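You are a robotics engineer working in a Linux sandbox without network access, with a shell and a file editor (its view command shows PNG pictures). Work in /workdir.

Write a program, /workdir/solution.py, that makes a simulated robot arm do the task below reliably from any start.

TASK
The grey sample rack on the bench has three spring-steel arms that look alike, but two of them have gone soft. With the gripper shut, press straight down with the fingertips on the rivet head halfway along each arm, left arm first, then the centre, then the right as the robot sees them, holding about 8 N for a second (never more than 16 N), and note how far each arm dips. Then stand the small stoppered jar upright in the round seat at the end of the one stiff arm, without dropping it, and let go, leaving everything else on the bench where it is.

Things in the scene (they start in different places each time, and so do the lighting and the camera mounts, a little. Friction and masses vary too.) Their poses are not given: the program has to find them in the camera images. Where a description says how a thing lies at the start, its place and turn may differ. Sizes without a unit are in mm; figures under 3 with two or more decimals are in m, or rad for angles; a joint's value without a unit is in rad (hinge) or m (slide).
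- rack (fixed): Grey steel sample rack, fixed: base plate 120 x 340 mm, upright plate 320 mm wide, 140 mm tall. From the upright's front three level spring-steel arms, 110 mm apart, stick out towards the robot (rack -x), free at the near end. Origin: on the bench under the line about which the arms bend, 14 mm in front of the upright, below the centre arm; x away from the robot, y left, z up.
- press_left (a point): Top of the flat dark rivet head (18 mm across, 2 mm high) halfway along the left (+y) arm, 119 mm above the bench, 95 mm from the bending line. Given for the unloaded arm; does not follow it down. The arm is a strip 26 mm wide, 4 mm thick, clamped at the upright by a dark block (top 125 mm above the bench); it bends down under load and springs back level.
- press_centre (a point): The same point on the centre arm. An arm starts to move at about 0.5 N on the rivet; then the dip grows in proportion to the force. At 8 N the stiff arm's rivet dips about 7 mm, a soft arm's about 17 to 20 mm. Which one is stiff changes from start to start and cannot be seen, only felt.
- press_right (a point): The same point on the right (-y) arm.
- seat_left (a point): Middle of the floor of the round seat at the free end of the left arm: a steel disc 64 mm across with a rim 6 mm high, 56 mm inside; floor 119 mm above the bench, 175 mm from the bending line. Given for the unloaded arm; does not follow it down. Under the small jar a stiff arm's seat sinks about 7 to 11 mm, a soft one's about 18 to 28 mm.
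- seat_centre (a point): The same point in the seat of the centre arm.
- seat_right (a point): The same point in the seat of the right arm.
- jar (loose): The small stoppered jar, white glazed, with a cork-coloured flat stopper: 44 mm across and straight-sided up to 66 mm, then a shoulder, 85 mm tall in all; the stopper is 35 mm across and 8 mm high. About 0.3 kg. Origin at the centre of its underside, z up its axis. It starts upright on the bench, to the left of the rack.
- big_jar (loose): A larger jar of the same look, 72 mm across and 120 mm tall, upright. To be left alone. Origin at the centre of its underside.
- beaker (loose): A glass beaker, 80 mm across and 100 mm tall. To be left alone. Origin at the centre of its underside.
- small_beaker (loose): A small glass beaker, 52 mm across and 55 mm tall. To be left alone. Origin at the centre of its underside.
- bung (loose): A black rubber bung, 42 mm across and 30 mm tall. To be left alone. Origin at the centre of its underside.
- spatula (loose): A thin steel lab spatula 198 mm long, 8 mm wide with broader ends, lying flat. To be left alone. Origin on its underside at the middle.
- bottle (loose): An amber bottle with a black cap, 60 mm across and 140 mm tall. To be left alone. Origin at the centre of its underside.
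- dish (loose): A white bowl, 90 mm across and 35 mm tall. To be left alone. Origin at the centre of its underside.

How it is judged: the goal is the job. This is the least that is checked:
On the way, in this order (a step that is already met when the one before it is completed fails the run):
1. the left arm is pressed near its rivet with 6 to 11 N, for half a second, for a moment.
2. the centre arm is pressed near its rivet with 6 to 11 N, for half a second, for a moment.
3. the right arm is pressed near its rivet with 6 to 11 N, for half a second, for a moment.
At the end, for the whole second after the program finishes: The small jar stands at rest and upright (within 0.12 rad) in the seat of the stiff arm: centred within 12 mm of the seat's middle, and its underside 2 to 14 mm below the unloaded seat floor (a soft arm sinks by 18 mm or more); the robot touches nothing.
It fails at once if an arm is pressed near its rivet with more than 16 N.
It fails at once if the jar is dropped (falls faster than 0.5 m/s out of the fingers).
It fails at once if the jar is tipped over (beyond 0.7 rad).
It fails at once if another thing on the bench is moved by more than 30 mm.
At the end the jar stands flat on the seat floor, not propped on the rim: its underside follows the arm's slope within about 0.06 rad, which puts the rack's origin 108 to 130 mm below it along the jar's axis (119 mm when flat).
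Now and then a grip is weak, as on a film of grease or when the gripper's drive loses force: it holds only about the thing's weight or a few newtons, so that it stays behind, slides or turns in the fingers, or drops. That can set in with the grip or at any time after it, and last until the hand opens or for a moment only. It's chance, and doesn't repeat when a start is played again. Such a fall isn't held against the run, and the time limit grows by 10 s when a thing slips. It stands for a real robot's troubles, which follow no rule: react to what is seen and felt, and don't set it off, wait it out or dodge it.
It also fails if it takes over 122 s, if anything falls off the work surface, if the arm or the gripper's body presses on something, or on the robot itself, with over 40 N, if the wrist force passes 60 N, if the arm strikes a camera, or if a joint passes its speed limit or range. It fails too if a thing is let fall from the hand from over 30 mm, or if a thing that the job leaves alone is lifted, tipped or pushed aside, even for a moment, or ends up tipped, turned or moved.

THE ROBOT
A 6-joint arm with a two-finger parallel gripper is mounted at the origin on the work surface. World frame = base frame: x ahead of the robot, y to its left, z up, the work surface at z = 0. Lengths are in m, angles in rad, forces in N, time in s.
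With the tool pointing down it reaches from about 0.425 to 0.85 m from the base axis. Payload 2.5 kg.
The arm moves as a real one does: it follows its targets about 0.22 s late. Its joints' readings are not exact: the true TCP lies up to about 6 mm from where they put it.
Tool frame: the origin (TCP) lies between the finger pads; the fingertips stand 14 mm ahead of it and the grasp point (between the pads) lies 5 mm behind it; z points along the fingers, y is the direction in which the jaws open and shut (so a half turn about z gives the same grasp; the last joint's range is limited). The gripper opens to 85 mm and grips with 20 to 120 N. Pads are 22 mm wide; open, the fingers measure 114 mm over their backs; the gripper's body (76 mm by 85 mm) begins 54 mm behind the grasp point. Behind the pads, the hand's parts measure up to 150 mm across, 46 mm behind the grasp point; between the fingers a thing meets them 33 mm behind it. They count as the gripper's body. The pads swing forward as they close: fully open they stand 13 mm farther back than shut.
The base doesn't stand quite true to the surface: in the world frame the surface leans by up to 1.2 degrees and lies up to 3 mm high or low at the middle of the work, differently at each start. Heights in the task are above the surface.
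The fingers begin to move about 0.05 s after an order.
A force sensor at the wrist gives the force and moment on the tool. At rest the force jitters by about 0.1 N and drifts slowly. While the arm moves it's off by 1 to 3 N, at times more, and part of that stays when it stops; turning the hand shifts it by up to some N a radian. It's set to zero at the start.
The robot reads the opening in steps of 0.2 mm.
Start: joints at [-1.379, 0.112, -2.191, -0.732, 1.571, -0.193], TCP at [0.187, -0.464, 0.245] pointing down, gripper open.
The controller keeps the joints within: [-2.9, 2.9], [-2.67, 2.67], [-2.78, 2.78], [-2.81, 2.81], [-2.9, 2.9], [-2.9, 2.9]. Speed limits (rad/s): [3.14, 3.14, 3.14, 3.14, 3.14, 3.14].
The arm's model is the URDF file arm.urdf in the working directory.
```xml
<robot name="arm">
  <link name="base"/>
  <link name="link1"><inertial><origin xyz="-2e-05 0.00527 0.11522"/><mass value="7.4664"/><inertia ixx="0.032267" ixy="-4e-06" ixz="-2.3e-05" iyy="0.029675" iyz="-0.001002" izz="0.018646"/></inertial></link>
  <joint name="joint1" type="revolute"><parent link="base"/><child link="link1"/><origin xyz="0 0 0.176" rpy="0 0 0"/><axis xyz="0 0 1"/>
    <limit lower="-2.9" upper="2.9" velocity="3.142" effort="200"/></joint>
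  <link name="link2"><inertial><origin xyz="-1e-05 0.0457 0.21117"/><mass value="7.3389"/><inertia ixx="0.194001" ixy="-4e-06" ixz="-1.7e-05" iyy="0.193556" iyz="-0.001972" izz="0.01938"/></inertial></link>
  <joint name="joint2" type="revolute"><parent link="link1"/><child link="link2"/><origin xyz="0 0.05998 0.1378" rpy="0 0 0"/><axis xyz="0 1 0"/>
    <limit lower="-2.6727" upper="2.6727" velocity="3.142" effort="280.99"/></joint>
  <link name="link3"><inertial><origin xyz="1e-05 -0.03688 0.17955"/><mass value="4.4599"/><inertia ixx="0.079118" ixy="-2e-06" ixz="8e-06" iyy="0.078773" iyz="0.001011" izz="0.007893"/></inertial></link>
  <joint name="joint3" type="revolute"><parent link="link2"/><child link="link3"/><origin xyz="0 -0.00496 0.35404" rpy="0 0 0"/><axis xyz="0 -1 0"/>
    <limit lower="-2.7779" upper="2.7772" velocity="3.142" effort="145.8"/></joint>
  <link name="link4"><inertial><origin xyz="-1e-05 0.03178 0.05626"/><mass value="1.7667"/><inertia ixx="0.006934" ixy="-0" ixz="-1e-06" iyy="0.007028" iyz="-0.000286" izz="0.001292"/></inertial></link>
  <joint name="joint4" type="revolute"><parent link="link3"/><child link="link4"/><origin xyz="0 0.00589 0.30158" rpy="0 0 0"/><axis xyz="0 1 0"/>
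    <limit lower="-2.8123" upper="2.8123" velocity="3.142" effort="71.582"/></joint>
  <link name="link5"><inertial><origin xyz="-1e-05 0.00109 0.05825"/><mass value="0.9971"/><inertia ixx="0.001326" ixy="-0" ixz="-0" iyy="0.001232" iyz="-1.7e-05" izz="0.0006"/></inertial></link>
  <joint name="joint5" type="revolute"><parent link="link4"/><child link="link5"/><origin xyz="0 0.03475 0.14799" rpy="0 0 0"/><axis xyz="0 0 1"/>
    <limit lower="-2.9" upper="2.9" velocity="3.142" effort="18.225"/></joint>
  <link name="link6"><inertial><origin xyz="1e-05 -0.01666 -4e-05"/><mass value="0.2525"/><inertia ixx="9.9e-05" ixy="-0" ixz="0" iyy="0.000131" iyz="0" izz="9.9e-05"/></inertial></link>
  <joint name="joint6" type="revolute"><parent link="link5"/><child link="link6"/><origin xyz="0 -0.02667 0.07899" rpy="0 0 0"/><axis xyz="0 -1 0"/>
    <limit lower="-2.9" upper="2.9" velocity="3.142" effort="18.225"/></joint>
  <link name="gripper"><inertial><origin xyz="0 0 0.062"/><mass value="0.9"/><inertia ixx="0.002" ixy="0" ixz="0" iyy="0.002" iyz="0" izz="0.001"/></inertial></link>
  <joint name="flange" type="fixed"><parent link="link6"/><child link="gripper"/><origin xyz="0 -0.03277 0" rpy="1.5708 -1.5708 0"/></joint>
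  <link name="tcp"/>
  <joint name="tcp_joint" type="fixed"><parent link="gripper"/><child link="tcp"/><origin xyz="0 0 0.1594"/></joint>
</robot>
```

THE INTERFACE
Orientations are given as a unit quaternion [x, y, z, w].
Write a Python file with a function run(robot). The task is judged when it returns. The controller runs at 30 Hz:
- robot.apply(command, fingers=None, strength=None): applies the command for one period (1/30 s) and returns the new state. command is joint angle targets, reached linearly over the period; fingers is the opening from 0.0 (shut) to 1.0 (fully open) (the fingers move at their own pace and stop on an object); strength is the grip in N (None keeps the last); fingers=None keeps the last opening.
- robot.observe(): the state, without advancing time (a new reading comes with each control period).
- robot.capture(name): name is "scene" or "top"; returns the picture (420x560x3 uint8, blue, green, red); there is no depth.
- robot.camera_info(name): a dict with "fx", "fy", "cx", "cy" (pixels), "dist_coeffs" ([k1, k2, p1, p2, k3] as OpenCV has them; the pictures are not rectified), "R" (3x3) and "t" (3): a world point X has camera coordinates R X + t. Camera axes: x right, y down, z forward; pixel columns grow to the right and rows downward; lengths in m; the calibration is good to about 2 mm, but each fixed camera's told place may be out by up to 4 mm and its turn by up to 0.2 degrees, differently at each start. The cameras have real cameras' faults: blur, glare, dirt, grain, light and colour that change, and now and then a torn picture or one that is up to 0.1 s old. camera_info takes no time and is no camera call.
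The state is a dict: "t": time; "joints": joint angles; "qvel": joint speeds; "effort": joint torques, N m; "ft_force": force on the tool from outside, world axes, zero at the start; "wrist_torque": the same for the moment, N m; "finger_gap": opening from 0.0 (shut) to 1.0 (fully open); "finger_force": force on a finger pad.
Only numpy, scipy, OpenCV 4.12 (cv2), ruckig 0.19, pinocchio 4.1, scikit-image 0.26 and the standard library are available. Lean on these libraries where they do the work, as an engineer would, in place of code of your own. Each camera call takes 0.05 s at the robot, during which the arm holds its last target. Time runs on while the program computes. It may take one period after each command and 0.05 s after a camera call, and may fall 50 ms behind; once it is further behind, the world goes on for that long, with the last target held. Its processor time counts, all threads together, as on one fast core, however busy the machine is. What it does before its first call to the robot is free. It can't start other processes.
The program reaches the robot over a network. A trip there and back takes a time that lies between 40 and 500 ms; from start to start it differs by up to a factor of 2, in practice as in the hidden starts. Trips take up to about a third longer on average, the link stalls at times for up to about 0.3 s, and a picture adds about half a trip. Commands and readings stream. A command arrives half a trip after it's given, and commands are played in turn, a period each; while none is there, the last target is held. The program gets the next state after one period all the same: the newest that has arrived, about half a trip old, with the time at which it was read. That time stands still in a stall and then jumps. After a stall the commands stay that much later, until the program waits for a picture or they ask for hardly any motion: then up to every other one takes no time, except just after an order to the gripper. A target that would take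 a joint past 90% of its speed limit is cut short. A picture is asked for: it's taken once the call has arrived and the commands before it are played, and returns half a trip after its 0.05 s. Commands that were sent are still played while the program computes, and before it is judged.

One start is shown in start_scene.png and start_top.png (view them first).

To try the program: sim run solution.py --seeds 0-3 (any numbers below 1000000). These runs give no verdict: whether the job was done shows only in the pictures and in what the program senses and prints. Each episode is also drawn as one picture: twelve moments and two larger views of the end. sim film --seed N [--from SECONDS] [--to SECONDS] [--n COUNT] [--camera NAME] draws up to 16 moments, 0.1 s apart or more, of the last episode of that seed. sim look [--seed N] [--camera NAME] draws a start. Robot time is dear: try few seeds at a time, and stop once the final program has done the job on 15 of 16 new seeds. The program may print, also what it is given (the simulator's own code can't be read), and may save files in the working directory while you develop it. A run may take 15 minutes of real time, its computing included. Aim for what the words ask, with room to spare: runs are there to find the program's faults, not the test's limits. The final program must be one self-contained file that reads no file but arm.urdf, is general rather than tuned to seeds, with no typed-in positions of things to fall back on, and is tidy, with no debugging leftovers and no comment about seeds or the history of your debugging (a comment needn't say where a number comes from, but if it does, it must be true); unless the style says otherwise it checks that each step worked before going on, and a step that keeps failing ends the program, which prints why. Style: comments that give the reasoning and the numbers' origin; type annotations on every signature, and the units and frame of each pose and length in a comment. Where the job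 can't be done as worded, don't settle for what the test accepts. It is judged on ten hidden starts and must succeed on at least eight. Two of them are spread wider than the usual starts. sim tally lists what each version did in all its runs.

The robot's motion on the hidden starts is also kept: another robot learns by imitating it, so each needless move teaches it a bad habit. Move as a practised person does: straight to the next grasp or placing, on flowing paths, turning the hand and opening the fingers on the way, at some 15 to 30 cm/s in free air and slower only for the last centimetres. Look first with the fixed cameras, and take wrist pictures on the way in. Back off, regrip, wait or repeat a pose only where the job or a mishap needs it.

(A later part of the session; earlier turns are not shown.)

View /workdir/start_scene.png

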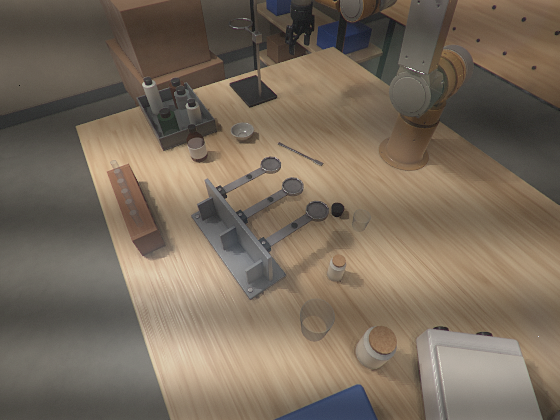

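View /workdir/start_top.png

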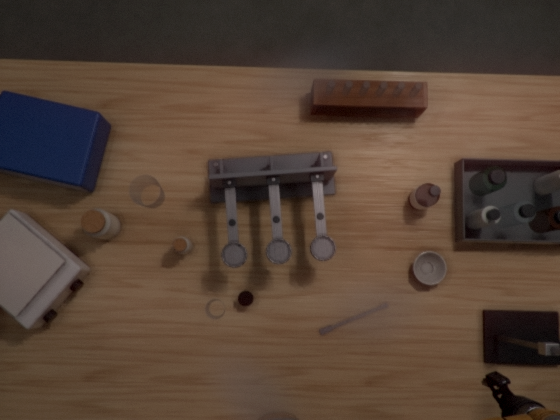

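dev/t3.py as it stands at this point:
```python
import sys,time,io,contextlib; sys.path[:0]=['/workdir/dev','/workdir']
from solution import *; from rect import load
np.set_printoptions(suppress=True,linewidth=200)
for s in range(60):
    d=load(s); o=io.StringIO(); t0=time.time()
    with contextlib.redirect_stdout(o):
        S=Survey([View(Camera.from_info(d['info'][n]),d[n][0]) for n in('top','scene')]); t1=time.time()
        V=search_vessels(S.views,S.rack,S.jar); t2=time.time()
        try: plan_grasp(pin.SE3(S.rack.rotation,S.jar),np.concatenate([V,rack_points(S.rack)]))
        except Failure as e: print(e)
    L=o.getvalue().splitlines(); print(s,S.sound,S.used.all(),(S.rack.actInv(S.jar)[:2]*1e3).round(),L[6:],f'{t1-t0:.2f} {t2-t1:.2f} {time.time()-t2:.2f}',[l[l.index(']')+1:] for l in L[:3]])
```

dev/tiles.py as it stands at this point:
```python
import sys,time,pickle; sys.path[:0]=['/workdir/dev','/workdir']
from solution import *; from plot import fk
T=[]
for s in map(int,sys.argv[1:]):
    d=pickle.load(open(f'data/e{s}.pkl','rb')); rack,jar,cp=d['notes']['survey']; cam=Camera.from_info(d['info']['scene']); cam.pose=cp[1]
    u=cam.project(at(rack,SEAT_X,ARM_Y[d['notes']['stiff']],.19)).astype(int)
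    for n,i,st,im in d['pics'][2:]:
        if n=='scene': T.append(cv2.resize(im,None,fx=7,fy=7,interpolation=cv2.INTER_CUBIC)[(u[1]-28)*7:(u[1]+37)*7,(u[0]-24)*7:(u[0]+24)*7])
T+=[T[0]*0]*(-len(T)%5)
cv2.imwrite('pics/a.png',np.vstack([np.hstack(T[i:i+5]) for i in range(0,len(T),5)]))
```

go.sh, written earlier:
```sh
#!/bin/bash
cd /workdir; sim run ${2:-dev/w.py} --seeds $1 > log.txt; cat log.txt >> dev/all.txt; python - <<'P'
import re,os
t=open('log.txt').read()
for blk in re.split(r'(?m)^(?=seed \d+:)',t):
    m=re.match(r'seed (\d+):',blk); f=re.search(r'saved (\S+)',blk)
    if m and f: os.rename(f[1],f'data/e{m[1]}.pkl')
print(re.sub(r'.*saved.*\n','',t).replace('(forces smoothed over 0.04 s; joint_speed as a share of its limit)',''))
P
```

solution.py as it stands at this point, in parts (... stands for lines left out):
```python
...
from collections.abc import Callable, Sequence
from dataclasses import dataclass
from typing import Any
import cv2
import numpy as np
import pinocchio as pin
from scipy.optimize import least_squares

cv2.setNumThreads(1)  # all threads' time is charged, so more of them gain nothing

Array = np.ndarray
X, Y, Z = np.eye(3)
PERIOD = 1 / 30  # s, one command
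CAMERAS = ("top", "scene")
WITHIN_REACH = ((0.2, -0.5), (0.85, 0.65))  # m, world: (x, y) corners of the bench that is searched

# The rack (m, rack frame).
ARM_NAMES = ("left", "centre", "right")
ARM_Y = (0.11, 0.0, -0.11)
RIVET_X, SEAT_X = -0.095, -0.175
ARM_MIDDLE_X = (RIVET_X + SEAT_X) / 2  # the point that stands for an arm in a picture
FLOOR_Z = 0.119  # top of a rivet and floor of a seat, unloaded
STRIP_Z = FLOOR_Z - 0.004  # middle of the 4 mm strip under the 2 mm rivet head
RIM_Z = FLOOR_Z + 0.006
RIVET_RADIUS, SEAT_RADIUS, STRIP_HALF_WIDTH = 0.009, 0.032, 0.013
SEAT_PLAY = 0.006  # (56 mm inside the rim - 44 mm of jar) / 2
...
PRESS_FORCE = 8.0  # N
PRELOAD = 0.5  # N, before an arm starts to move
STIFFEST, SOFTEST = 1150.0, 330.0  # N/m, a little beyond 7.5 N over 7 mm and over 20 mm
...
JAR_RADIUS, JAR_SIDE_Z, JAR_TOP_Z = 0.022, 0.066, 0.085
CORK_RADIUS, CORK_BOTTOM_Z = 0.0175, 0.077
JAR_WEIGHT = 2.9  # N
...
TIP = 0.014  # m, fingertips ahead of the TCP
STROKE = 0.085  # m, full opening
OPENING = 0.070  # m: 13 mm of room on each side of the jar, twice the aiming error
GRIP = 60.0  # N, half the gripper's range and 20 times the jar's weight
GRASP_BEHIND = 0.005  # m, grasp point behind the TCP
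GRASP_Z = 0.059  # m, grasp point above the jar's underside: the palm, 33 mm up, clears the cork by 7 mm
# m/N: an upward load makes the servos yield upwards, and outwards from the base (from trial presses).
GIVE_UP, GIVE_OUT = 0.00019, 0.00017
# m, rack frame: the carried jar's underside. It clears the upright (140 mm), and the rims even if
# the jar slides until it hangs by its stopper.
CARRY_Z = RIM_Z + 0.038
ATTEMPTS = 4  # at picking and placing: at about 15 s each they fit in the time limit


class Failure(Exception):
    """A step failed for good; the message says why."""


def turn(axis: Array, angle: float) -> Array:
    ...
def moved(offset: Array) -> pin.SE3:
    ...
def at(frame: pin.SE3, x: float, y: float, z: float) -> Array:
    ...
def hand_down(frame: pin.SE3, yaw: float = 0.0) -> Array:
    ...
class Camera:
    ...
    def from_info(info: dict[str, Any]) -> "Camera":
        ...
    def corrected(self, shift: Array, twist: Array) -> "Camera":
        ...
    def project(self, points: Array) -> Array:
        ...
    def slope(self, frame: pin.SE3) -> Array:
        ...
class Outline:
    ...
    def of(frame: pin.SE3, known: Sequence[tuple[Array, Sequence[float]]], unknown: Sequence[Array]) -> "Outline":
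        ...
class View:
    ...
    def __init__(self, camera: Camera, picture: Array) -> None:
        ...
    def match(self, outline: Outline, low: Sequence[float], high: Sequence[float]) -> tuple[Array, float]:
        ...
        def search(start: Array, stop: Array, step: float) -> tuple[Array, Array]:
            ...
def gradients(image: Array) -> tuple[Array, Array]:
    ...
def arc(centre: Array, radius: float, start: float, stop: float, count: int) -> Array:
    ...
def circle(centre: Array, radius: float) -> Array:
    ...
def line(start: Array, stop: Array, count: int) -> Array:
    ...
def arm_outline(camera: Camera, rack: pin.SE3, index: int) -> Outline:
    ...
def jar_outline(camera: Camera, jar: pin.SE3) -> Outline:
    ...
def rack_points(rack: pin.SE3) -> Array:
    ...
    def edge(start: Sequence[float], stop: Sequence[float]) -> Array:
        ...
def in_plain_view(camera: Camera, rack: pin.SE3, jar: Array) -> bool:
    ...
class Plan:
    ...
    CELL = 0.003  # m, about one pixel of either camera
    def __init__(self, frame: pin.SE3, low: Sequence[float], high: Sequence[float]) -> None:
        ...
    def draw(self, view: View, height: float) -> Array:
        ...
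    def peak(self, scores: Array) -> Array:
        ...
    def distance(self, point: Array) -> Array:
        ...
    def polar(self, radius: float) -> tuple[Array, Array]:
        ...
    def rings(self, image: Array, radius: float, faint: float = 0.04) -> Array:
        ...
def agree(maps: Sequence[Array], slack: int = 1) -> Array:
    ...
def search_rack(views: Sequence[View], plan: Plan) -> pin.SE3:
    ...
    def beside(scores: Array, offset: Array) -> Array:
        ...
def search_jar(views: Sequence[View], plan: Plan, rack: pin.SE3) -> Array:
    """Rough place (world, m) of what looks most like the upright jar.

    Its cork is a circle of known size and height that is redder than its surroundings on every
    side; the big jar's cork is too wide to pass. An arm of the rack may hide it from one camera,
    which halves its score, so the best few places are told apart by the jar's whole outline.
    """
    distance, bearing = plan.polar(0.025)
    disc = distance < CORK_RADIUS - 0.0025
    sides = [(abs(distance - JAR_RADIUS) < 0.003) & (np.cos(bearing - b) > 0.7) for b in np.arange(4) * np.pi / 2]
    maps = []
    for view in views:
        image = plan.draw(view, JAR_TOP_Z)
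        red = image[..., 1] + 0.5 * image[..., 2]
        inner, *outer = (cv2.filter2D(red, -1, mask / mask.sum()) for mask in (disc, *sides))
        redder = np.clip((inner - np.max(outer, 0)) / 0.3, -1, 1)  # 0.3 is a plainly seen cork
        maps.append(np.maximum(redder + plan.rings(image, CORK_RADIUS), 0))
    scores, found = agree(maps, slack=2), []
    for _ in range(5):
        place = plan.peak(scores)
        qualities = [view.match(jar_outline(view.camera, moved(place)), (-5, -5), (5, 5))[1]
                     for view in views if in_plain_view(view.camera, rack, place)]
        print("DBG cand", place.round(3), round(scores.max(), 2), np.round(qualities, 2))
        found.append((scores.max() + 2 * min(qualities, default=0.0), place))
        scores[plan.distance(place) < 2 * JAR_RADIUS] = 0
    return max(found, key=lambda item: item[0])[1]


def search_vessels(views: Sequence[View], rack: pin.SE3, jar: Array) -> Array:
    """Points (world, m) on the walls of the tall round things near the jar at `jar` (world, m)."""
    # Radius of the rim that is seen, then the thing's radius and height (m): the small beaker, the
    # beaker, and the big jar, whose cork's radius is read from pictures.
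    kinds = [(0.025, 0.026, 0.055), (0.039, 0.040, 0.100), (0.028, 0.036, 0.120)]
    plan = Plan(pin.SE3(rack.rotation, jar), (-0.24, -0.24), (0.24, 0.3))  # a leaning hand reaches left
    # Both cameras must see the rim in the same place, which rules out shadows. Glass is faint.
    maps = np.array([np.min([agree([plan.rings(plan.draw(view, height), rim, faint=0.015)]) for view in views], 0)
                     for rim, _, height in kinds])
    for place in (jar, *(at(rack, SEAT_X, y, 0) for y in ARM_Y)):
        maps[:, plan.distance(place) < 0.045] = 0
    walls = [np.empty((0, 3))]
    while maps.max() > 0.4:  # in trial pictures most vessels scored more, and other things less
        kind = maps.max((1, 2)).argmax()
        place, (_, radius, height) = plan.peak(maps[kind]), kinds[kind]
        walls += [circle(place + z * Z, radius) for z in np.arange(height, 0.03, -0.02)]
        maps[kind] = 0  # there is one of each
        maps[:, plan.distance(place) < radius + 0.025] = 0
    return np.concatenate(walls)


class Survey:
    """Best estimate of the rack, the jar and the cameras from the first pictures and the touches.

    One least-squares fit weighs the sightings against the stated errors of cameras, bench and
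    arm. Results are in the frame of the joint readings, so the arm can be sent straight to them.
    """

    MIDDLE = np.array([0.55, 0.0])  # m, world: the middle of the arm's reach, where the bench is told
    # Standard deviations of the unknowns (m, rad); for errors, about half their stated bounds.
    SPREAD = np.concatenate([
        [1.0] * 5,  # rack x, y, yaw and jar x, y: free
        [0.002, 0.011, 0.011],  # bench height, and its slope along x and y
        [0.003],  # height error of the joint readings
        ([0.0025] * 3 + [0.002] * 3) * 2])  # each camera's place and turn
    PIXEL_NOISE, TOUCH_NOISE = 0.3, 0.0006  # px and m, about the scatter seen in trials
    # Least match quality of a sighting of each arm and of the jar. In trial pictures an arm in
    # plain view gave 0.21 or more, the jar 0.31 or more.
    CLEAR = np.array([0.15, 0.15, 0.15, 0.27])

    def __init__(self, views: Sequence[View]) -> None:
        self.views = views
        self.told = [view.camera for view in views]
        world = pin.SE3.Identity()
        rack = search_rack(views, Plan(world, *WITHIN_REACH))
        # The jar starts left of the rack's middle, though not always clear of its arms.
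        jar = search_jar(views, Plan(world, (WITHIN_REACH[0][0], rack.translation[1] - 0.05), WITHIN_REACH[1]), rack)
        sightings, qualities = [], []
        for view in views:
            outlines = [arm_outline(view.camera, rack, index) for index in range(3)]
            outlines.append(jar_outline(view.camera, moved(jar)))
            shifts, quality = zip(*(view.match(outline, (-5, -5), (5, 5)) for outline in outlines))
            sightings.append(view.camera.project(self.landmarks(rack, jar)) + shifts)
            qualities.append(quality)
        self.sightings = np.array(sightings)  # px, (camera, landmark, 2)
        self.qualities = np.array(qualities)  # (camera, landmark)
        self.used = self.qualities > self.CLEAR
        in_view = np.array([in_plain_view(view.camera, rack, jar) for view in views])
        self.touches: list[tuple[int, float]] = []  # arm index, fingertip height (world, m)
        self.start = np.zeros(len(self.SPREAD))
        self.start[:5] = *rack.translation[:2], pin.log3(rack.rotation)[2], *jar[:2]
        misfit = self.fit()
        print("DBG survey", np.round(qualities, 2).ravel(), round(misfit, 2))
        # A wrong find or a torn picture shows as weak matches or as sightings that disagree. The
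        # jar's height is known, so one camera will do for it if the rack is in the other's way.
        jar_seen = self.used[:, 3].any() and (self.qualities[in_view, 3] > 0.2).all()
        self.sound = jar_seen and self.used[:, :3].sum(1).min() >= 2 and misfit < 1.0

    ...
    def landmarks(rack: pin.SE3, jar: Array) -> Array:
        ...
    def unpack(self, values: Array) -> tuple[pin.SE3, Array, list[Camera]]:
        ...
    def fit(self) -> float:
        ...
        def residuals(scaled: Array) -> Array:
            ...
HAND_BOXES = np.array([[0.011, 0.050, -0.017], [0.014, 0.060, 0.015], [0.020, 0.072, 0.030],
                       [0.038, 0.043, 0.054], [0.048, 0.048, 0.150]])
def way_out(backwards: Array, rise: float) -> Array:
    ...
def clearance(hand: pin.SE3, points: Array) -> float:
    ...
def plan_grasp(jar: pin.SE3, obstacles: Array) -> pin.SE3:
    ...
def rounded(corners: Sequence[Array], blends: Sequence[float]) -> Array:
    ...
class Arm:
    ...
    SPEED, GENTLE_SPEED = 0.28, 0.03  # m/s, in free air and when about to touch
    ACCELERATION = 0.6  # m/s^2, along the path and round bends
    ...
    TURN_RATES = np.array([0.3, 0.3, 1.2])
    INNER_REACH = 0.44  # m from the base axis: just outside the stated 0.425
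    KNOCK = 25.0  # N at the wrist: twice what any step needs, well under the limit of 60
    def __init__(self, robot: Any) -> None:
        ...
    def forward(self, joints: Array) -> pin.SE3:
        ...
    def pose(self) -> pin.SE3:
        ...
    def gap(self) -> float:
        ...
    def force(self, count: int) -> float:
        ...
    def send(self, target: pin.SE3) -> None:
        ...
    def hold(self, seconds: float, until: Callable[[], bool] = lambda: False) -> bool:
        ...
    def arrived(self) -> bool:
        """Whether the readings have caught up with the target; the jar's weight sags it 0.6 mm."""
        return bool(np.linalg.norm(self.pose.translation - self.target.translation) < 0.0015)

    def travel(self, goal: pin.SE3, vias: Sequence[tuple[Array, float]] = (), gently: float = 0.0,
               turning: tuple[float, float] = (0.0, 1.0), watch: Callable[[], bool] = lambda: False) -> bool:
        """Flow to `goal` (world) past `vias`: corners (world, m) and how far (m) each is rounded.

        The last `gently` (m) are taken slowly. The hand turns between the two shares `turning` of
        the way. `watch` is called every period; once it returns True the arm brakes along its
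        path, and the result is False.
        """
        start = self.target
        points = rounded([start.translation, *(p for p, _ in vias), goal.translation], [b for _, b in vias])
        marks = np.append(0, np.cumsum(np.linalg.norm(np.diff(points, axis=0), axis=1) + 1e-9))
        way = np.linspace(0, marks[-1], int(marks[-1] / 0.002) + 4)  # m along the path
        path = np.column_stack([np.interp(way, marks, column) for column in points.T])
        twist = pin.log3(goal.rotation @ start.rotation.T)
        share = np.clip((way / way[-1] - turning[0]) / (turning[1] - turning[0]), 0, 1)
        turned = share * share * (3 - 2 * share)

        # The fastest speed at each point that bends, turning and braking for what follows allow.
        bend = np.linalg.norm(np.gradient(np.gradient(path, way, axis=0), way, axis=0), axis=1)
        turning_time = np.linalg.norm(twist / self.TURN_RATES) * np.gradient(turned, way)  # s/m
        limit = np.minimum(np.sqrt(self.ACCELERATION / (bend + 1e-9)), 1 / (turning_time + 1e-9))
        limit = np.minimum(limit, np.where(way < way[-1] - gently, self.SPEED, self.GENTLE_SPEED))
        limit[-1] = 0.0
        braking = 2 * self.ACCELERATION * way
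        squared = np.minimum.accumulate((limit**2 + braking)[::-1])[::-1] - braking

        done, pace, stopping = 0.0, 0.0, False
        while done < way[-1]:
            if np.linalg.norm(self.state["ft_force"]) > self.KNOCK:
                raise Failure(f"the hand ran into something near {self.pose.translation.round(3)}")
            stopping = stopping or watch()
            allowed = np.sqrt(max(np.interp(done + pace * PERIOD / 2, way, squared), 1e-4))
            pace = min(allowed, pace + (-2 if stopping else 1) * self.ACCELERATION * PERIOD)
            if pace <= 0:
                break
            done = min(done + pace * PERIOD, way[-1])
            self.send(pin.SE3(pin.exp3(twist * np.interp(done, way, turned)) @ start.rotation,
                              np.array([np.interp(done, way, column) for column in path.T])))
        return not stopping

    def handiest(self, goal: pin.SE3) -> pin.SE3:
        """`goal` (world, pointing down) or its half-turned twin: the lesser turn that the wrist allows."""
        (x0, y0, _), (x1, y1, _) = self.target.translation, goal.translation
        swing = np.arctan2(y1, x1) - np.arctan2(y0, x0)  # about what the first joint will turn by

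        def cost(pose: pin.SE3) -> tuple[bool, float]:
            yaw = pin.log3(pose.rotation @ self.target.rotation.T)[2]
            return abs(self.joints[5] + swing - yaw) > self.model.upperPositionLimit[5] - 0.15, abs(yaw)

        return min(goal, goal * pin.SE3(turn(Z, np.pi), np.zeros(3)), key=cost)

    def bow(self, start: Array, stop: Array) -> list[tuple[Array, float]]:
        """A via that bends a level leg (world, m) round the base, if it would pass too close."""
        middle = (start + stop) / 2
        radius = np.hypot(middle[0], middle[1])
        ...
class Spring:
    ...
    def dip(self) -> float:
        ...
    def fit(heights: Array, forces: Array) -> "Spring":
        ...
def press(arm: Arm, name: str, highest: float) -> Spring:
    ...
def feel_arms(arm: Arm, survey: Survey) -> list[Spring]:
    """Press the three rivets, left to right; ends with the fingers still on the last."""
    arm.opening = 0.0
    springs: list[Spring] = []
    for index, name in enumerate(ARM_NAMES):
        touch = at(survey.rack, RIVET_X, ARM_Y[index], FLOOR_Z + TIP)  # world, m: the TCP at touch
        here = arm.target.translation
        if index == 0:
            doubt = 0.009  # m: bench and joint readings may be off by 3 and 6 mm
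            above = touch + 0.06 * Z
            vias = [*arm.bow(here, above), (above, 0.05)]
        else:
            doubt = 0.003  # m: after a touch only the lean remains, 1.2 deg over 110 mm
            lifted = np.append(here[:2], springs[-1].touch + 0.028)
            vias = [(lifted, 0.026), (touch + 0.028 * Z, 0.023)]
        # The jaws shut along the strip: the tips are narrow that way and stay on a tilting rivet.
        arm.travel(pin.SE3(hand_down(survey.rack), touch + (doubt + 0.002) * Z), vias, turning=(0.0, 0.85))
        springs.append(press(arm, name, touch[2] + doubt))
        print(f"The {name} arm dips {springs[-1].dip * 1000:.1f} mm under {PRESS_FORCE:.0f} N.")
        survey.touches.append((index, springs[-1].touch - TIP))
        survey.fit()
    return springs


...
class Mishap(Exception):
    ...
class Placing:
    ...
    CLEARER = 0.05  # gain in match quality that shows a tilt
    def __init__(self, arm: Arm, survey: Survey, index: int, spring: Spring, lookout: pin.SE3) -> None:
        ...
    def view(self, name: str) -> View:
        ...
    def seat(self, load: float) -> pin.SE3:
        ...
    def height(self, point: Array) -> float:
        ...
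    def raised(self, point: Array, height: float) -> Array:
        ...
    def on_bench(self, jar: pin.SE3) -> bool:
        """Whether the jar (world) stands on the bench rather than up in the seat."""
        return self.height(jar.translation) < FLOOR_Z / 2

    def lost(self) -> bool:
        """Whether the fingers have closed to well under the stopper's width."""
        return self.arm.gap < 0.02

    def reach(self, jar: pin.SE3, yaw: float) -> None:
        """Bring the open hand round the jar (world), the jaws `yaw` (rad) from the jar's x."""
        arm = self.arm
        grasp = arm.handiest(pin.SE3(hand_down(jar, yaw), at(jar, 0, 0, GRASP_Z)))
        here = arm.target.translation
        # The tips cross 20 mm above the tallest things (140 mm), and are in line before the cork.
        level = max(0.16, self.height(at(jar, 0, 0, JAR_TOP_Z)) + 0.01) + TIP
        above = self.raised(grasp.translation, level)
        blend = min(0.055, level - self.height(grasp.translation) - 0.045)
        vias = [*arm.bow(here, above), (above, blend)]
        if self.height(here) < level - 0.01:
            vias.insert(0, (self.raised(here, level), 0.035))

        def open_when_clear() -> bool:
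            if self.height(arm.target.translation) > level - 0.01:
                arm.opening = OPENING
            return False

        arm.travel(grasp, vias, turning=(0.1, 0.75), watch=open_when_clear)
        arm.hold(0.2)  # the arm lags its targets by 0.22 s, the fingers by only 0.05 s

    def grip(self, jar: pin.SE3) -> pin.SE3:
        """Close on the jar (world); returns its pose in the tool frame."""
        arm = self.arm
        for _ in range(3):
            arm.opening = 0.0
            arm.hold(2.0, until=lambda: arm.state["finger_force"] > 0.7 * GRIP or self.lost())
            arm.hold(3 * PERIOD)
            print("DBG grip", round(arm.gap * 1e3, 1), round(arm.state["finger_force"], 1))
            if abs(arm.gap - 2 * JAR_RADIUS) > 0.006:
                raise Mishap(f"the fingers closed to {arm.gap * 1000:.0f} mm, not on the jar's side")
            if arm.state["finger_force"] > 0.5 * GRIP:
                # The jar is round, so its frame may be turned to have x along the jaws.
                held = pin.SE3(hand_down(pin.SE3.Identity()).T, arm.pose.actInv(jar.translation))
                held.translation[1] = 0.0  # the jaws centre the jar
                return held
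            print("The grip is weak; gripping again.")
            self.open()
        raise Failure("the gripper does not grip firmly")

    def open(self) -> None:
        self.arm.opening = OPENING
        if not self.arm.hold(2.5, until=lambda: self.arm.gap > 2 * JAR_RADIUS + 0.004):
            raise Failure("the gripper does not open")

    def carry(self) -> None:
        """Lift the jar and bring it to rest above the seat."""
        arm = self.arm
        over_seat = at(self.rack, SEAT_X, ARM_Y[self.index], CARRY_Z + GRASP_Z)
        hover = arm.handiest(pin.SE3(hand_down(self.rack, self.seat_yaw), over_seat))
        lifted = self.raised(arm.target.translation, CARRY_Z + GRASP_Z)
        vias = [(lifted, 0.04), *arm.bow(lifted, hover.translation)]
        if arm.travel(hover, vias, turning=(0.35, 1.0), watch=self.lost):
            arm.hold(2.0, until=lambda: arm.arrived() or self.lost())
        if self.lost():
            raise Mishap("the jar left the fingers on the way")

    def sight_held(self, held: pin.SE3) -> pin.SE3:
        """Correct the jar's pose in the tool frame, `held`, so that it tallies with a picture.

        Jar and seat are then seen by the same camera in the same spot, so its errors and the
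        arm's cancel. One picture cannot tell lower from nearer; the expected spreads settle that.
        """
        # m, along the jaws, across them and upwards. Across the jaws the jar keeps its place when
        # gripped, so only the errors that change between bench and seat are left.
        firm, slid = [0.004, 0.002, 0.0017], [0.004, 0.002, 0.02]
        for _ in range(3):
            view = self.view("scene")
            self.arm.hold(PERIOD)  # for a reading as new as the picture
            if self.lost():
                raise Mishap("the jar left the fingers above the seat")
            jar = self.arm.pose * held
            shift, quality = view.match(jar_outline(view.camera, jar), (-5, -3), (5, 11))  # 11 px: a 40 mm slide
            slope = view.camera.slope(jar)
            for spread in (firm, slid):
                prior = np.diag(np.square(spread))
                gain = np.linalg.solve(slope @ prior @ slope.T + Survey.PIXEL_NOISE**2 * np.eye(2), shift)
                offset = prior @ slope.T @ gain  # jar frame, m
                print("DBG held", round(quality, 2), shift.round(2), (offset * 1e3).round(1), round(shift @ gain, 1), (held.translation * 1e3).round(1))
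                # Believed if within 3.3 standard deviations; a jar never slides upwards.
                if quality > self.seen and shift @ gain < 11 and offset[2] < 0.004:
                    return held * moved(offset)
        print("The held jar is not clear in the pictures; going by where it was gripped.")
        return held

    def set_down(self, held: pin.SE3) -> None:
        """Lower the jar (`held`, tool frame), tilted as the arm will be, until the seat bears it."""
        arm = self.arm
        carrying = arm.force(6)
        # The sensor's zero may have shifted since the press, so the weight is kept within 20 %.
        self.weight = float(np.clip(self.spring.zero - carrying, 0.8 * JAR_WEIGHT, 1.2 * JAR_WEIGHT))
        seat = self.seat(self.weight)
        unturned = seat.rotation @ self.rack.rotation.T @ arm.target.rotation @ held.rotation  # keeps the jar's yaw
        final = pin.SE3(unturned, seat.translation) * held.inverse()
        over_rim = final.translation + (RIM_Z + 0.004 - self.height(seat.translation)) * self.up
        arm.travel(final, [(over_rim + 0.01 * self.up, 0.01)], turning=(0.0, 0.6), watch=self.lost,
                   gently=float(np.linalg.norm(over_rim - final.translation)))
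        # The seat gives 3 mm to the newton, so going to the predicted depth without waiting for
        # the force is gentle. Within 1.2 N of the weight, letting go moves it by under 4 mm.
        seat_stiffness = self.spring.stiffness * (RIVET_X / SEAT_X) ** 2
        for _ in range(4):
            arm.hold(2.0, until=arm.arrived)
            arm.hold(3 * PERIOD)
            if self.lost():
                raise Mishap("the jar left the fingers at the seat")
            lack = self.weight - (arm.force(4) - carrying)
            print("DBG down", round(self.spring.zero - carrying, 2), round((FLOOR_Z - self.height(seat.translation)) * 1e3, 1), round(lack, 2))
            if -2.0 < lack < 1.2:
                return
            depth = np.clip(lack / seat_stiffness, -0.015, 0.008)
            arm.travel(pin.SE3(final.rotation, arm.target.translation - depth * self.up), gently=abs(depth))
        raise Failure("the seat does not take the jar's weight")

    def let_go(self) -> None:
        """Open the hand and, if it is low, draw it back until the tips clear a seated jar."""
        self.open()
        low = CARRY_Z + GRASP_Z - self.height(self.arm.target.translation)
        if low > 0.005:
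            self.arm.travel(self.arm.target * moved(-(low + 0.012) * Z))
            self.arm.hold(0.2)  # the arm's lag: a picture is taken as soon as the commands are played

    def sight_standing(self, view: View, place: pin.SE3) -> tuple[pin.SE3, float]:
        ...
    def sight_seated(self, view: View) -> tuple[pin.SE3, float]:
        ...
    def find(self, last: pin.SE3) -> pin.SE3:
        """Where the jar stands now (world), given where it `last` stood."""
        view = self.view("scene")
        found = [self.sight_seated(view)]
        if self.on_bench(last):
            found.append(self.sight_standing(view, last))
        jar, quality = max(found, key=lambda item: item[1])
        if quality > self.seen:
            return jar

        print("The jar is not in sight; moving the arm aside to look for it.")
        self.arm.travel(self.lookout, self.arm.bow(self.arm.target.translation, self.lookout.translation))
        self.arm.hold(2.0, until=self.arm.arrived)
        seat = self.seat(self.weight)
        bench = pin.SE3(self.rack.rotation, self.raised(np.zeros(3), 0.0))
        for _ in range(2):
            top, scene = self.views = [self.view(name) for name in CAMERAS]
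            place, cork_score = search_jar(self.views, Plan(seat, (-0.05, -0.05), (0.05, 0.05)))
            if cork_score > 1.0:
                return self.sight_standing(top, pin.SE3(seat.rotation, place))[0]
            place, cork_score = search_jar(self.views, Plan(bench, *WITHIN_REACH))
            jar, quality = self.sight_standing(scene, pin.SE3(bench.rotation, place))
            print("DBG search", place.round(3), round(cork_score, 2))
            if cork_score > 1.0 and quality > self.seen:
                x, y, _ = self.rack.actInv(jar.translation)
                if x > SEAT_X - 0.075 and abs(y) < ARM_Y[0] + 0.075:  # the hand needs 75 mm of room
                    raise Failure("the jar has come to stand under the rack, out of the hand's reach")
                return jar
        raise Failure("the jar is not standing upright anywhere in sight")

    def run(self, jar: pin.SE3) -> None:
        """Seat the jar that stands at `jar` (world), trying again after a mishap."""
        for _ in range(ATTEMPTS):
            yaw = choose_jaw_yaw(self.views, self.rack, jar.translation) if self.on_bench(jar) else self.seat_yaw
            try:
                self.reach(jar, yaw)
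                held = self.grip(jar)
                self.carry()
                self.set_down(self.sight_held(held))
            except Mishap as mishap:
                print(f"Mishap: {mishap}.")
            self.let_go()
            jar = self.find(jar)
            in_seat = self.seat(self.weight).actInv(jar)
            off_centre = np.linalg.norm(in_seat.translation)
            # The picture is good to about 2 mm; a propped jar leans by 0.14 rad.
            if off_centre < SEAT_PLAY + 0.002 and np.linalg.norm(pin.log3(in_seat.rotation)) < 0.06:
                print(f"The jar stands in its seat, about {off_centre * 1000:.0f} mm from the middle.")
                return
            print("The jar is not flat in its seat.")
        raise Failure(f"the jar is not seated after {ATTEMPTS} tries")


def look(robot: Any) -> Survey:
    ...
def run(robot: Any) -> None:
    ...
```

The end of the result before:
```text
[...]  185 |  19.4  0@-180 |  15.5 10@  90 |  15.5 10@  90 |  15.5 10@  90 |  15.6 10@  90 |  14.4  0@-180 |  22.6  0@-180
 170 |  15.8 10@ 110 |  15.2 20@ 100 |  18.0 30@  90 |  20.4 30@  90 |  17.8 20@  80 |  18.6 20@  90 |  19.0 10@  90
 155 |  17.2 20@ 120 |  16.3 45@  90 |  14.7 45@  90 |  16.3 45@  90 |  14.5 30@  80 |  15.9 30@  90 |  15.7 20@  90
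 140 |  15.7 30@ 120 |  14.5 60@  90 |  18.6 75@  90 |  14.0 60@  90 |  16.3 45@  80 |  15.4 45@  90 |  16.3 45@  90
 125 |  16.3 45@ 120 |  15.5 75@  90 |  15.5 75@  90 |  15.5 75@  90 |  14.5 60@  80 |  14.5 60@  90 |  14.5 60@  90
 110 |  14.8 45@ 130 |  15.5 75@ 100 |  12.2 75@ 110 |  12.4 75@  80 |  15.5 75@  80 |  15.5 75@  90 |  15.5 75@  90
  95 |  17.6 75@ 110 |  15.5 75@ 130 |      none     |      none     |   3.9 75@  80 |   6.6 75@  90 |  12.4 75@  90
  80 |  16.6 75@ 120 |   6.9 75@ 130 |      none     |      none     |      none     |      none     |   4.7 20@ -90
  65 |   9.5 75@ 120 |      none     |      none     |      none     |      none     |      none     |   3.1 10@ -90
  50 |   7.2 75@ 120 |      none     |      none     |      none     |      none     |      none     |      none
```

```bash
cd /workdir; python - <<'E'
s=open('solution.py').read()
def rep(a,b):
    global s
    assert s.count(a)==1,a
    s=s.replace(a,b)
rep('''        qualities = [view.match(jar_outline(view.camera, moved(place)), (-5, -5), (5, 5))[1]
                     for view in views if in_plain_view(view.camera, rack, place)]
''','''        qualities = np.array([view.match(jar_outline(view.camera, moved(place)), (-5, -5), (5, 5))[1]
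                              for view in views])
        in_view = [in_plain_view(view.camera, rack, place) for view in views]
''')
rep('''        found.append((scores.max() + 2 * min(qualities, default=0.0), place))
''','''        merit = scores.max() + qualities.sum() + 2 * min(qualities[in_view], default=0.0)
        found.append(((qualities.min() > JAR_CLEAR, merit), place))  # seen by both cameras comes first
''')
rep('''    # Least match quality of a sighting of each arm and of the jar. In trial pictures an arm in
    # plain view gave 0.21 or more, the jar 0.31 or more.
    CLEAR = np.array([0.15, 0.15, 0.15, 0.27])
''','')
rep("self.qualities > self.CLEAR","self.qualities > [ARM_CLEAR] * 3 + [JAR_CLEAR]")
rep('''ATTEMPTS = 4''','''
# Least match quality of a sighting. In trial pictures an arm gave 0.21 or more, the jar 0.31 or more.
ARM_CLEAR, JAR_CLEAR = 0.15, 0.27
ATTEMPTS = 4''')
# arm
rep("turning: tuple[float, float] = (0.0, 1.0)","turning: tuple[float, float] = (0.0, 0.0)")
rep('''The hand turns between the two shares `turning` of
        the way. `watch`''','''The hand turns on the way, except on the first
        and the last stretch, whose lengths (m) are `turning`. `watch`''')
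rep('''        share = np.clip((way / way[-1] - turning[0]) / (turning[1] - turning[0]), 0, 1)
''','''        before, after = np.array(turning) * min(1.0, 0.8 * way[-1] / (sum(turning) + 1e-9))
        share = np.clip((way - before) / (way[-1] - before - after), 0, 1)
''')
rep("turning=(0.0, 0.85)","turning=(0.0, 0.04)")
rep('''    def handiest(self, goal: pin.SE3) -> pin.SE3:
        """`goal` (world, pointing down) or its half-turned twin: the lesser turn that the wrist allows."""
        (x0, y0, _), (x1, y1, _) = self.target.translation, goal.translation
''','''    def handiest(self, goals: Sequence[pin.SE3]) -> pin.SE3:
        """Of TCP poses (world) that differ by a half turn, the lesser turn that the wrist allows."""
        (x0, y0, _), (x1, y1, _) = self.target.translation, goals[0].translation
''')
rep("return min(goal, goal * pin.SE3(turn(Z, np.pi), np.zeros(3)), key=cost)","return min(goals, key=cost)")
rep("PERIOD = 1 / 30","HALF_TURN = pin.SE3(np.diag([-1.0, -1.0, 1.0]), np.zeros(3))  # about z\nPERIOD = 1 / 30")
a=s.index("    def reach("); b=s.index("    def grip(")
s=s[:a]+'''    def corners_out(self, hand: pin.SE3, level: float, blend: float) -> tuple[list[tuple[Array, float]], float]:
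        """Vias from a TCP pose (world) up to `level` (m above the bench), and the way's length (m).

        The last corner is rounded by `blend` (m).
        """
        corner = hand.translation + way_out(-hand.rotation[:, 2], level - self.height(hand.translation))
        top = self.raised(corner, level)
        rest = float(np.linalg.norm(top - corner))
        vias = [(corner, 0.02), (top, blend)] if rest > 0.01 else [(top, blend)]
        return vias, float(np.linalg.norm(corner - hand.translation)) + rest

    def reach(self, jar: pin.SE3) -> None:
        """Bring the open hand round the jar (world)."""
        arm = self.arm
        if self.on_bench(jar):
            vessels = search_vessels(self.views, self.rack, jar.translation)
            grasp = jar * plan_grasp(jar, np.concatenate([vessels, rack_points(self.rack)]))
        else:
            grasp = pin.SE3(hand_down(jar, self.seat_yaw), at(jar, 0, 0, GRASP_Z - GRASP_BEHIND))
        grasp = arm.handiest([grasp, grasp * HALF_TURN])
        # The tips cross 20 mm above the tallest things (140 mm), and are in line before the cork.
        level = max(0.16, self.height(at(jar, 0, 0, JAR_TOP_Z)) + 0.01) + TIP
        way_in, descent = self.corners_out(grasp, level, min(0.055, level - self.height(grasp.translation) - 0.045))
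        here = arm.target.translation
        climb = max(level - self.height(here), 0.0)
        way_up = [(self.raised(here, level), 0.035)] if climb > 0.01 else []

        def open_when_clear() -> bool:
            if self.height(arm.target.translation) > level - 0.01:
                arm.opening = OPENING
            return False

        arm.travel(grasp, [*way_up, *arm.bow(here, way_in[-1][0]), *way_in[::-1]], turning=(climb, descent),
                   watch=open_when_clear)
        arm.hold(0.2)  # the arm lags its targets by 0.22 s, the fingers by only 0.05 s

'''+s[b:]
rep('''                held = pin.SE3(hand_down(pin.SE3.Identity()).T, arm.pose.actInv(jar.translation))
''','''                axis = arm.target.rotation.T @ jar.rotation[:, 2]
                held = pin.SE3(np.column_stack([-Y, np.cross(Y, axis), axis]), arm.pose.actInv(jar.translation))
''')
a=s.index("    def carry("); b=s.index("            arm.hold(2.0, until=lambda: arm.arrived() or self.lost())")
s=s[:a]+'''    def carry(self, held: pin.SE3) -> None:
        """Lift the jar (`held`, tool frame) and bring it to rest above the seat."""
        arm = self.arm
        over_seat = self.rack * pin.SE3(turn(Z, self.seat_yaw), np.array([SEAT_X, ARM_Y[self.index], CARRY_Z]))
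        hover = arm.handiest([over_seat * held.inverse(), over_seat * HALF_TURN * held.inverse()])
        way_up, climb = self.corners_out(arm.target, self.height(hover.translation), 0.04)
        vias = [*way_up, *arm.bow(way_up[-1][0], hover.translation)]
        if arm.travel(hover, vias, turning=(climb, 0.0), watch=self.lost):
'''+s[b:]
rep('''        firm, slid = ''','''        towards_camera = self.rack.rotation @ turn(Z, self.seat_yaw) @ Y
        if -self.arm.target.rotation[:, 2] @ towards_camera > 0.25:
            print("The leaning hand hides the jar; going by where it was gripped.")
            return held
        firm, slid = ''')
a=s.index("        # m, along the jaws, across them and upwards. Across"); b=s.index("        towards_camera =")
c=s[a:b]; s=s[:a]+s[b:]; rep("        firm, slid = ",c+"        firm, slid = ")
rep('''turning=(0.0, 0.6), watch=self.lost,
                   gently=float(np.linalg.norm(over_rim - final.translation)))
''','''gently=last, turning=(0.0, last), watch=self.lost)
''')
rep('''        over_rim = final.translation + (RIM_Z + 0.004 - self.height(seat.translation)) * self.up
        arm.travel(final, [(over_rim + 0.01 * self.up, 0.01)], ''','''        last = RIM_Z + 0.004 - self.height(seat.translation)  # m: from 4 mm above the rim, straight down
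        arm.travel(final, [(final.translation + (last + 0.01) * self.up, 0.01)], ''')
rep('''        low = CARRY_Z + GRASP_Z - self.height(self.arm.target.translation)
        if low > 0.005:
            self.arm.travel(self.arm.target * moved(-(low + 0.012) * Z))
''','''        clear = FLOOR_Z + JAR_TOP_Z + TIP + 0.01  # m above the bench
        if self.height(self.arm.target.translation) < clear - 0.02:
            *vias, (top, _) = self.corners_out(self.arm.target, clear, 0.0)[0]
            self.arm.travel(pin.SE3(self.arm.target.rotation, top), vias)
''')
rep('''            yaw = choose_jaw_yaw(self.views, self.rack, jar.translation) if self.on_bench(jar) else self.seat_yaw
''','')
rep("self.reach(jar, yaw)","self.reach(jar)"); rep("self.carry()","self.carry(held)")
a=s.index('        print("The jar is not in sight;'); b=s.index("    def run(self")
s=s[:a]+'''        print("The jar is not in sight; moving the arm aside to look for it.")
        self.arm.travel(self.lookout, self.arm.bow(self.arm.target.translation, self.lookout.translation))
        self.arm.hold(2.0, until=self.arm.arrived)
        bench = pin.SE3(self.rack.rotation, self.raised(np.zeros(3), 0.0))
        for _ in range(2):
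            self.views = [self.view(name) for name in CAMERAS]
            jar, quality = self.sight_seated(self.views[1])
            if quality > self.seen:
                return jar
            place = pin.SE3(bench.rotation, search_jar(self.views, Plan(bench, *WITHIN_REACH), self.rack))
            jars, qualities = zip(*(self.sight_standing(view, place) for view in self.views))
            if min(qualities) > JAR_CLEAR:
                return pin.SE3(bench.rotation, np.mean([jar.translation for jar in jars], 0))
        raise Failure("the jar is not standing upright anywhere in sight")

'''+s[b:]
open('solution.py','w').write(s)
E
python dev/t3.py | egrep "False|^16 " | cut -c1-250; dev/go.sh 23,41; python dev/tiles.py 23 41
```

```text
16 True True [-122.  282.] ['DBG grasp 1352.6 [-0. -0.  1.] [-1.  0.  0.] [0.    0.    0.054]'] 0.22 0.03 0.01 [' 1.17 [0.42 0.31]', ' 0.91 [0.44 0.12]', ' 0.74 [0.4  0.15]']
58 True False [-90.  88.] ['DBG grasp -2.8 [ 0.   -0.34  0.94] [1. 0. 0.] [-0.     0.002  0.056]', 'there is no room for the hand round the jar'] 0.22 0.04 0.42 [' 0.79 [0.42 0.18]', ' 0.4 [0.14 0.1 ]', ' 0.36 [0.17 0.16]']
seed 23: ran (31.02 s, 0.3 s of it while the program computed)
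  peaks : {'wrist_N': 8.62, 'joint_speed': 0.29}
  printed:
    DBG cand [0.473 0.24  0.   ] 1.63 [0.38 0.46]
    DBG cand [0.338 0.573 0.   ] 0.86 [0.45 0.1 ]
    DBG cand [0.563 0.012 0.   ] 0.8 [0.14 0.16]
    DBG cand [0.386 0.012 0.   ] 0.8 [0.33 0.21]
    DBG cand [0.413 0.516 0.   ] 0.78 [0.35 0.1 ]
    DBG survey [0.27 0.27 0.25 0.38 0.34 0.41 0.38 0.46] 0.25
    DBG press 8.25 [-0.1 -4.4  8.4] 0.11 -6.2
    The left arm dips 15.7 mm under 8 N.
    DBG press 7.9 [ 2.5 -2.   7.8] -0.0 -2.7
    The centre arm dips 16.7 mm under 8 N.
    DBG press 7.95 [-2.3 -1.3  8. ] 0.02 -2.2
    The right arm dips 7.6 mm under 8 N.
    The right arm is the stiff one.
    DBG grasp 14.1 [0.09 0.49 0.87] [-0.98  0.17  0.  ] [-0.    -0.002  0.057]
    DBG grip 41.9 61.7
    The leaning hand hides the jar; going by where it was gripped.
    DBG down 2.42 7.4 -0.03
    DBG standing 0.37 [-0.6  3. ]
    DBG propped [0.372 0.26  0.308 0.335 0.265]
    DBG standing 0.14 [ 6.  21.2]
    The jar stands in its seat, about 3 mm from the middle.
    AUDIT top: DBG standing 0.4 [-5.2 -0.2]
seed 41: ran (31.08 s, 0.23 s of it while the program computed)
  peaks : {'wrist_N': 9.84, 'joint_speed': 0.3}
  printed:
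    DBG cand [0.467 0.24  0.   ] 1.65 [0.48 0.51]
    DBG cand [0.407 0.513 0.   ] 0.75 [0.41 0.15]
    DBG cand [0.629 0.408 0.   ] 0.44 [0.13 0.13]
    DBG cand [0.344 0.558 0.   ] 0.44 [0.27 0.1 ]
    DBG cand [0.593 0.459 0.   ] 0.39 [0.23 0.17]
    DBG survey [0.29 0.3  0.3  0.48 0.35 0.38 0.39 0.51] 0.19
    DBG press 7.85 [ 1.6 -1.4  8. ] 0.18 -7.3
    The left arm dips 16.6 mm under 8 N.
    DBG press 8.08 [2.1 0.4 8.5] 0.35 -2.5
    The centre arm dips 19.4 mm under 8 N.
    DBG press 8.28 [-2.2  1.2  8.7] 0.35 -2.3
    The right arm dips 7.6 mm under 8 N.
    The right arm is the stiff one.
    DBG grasp 14.8 [0.06 0.34 0.94] [-0.98  0.17  0.  ] [-0.    -0.002  0.056]
    DBG grip 41.9 62.0
    The leaning hand hides the jar; going by where it was gripped.
    DBG down 3.27 10.3 0.01
    DBG standing 0.45 [-4.8 -2.1]
    DBG propped [0.448 0.33  0.348 0.35  0.349 0.323 0.297 0.315 0.358 0.361 0.338 0.332
     0.343]
    DBG standing 0.09 [16.4 -5.4]
    The jar stands in its seat, about 5 mm from the middle.
    AUDIT top: DBG standing 0.53 [-2.1  2. ]
seed 23 drawn, picture: /workdir/pics/film_80_23.png
seed 41 drawn, picture: /workdir/pics/film_80_41.png
2 run
```

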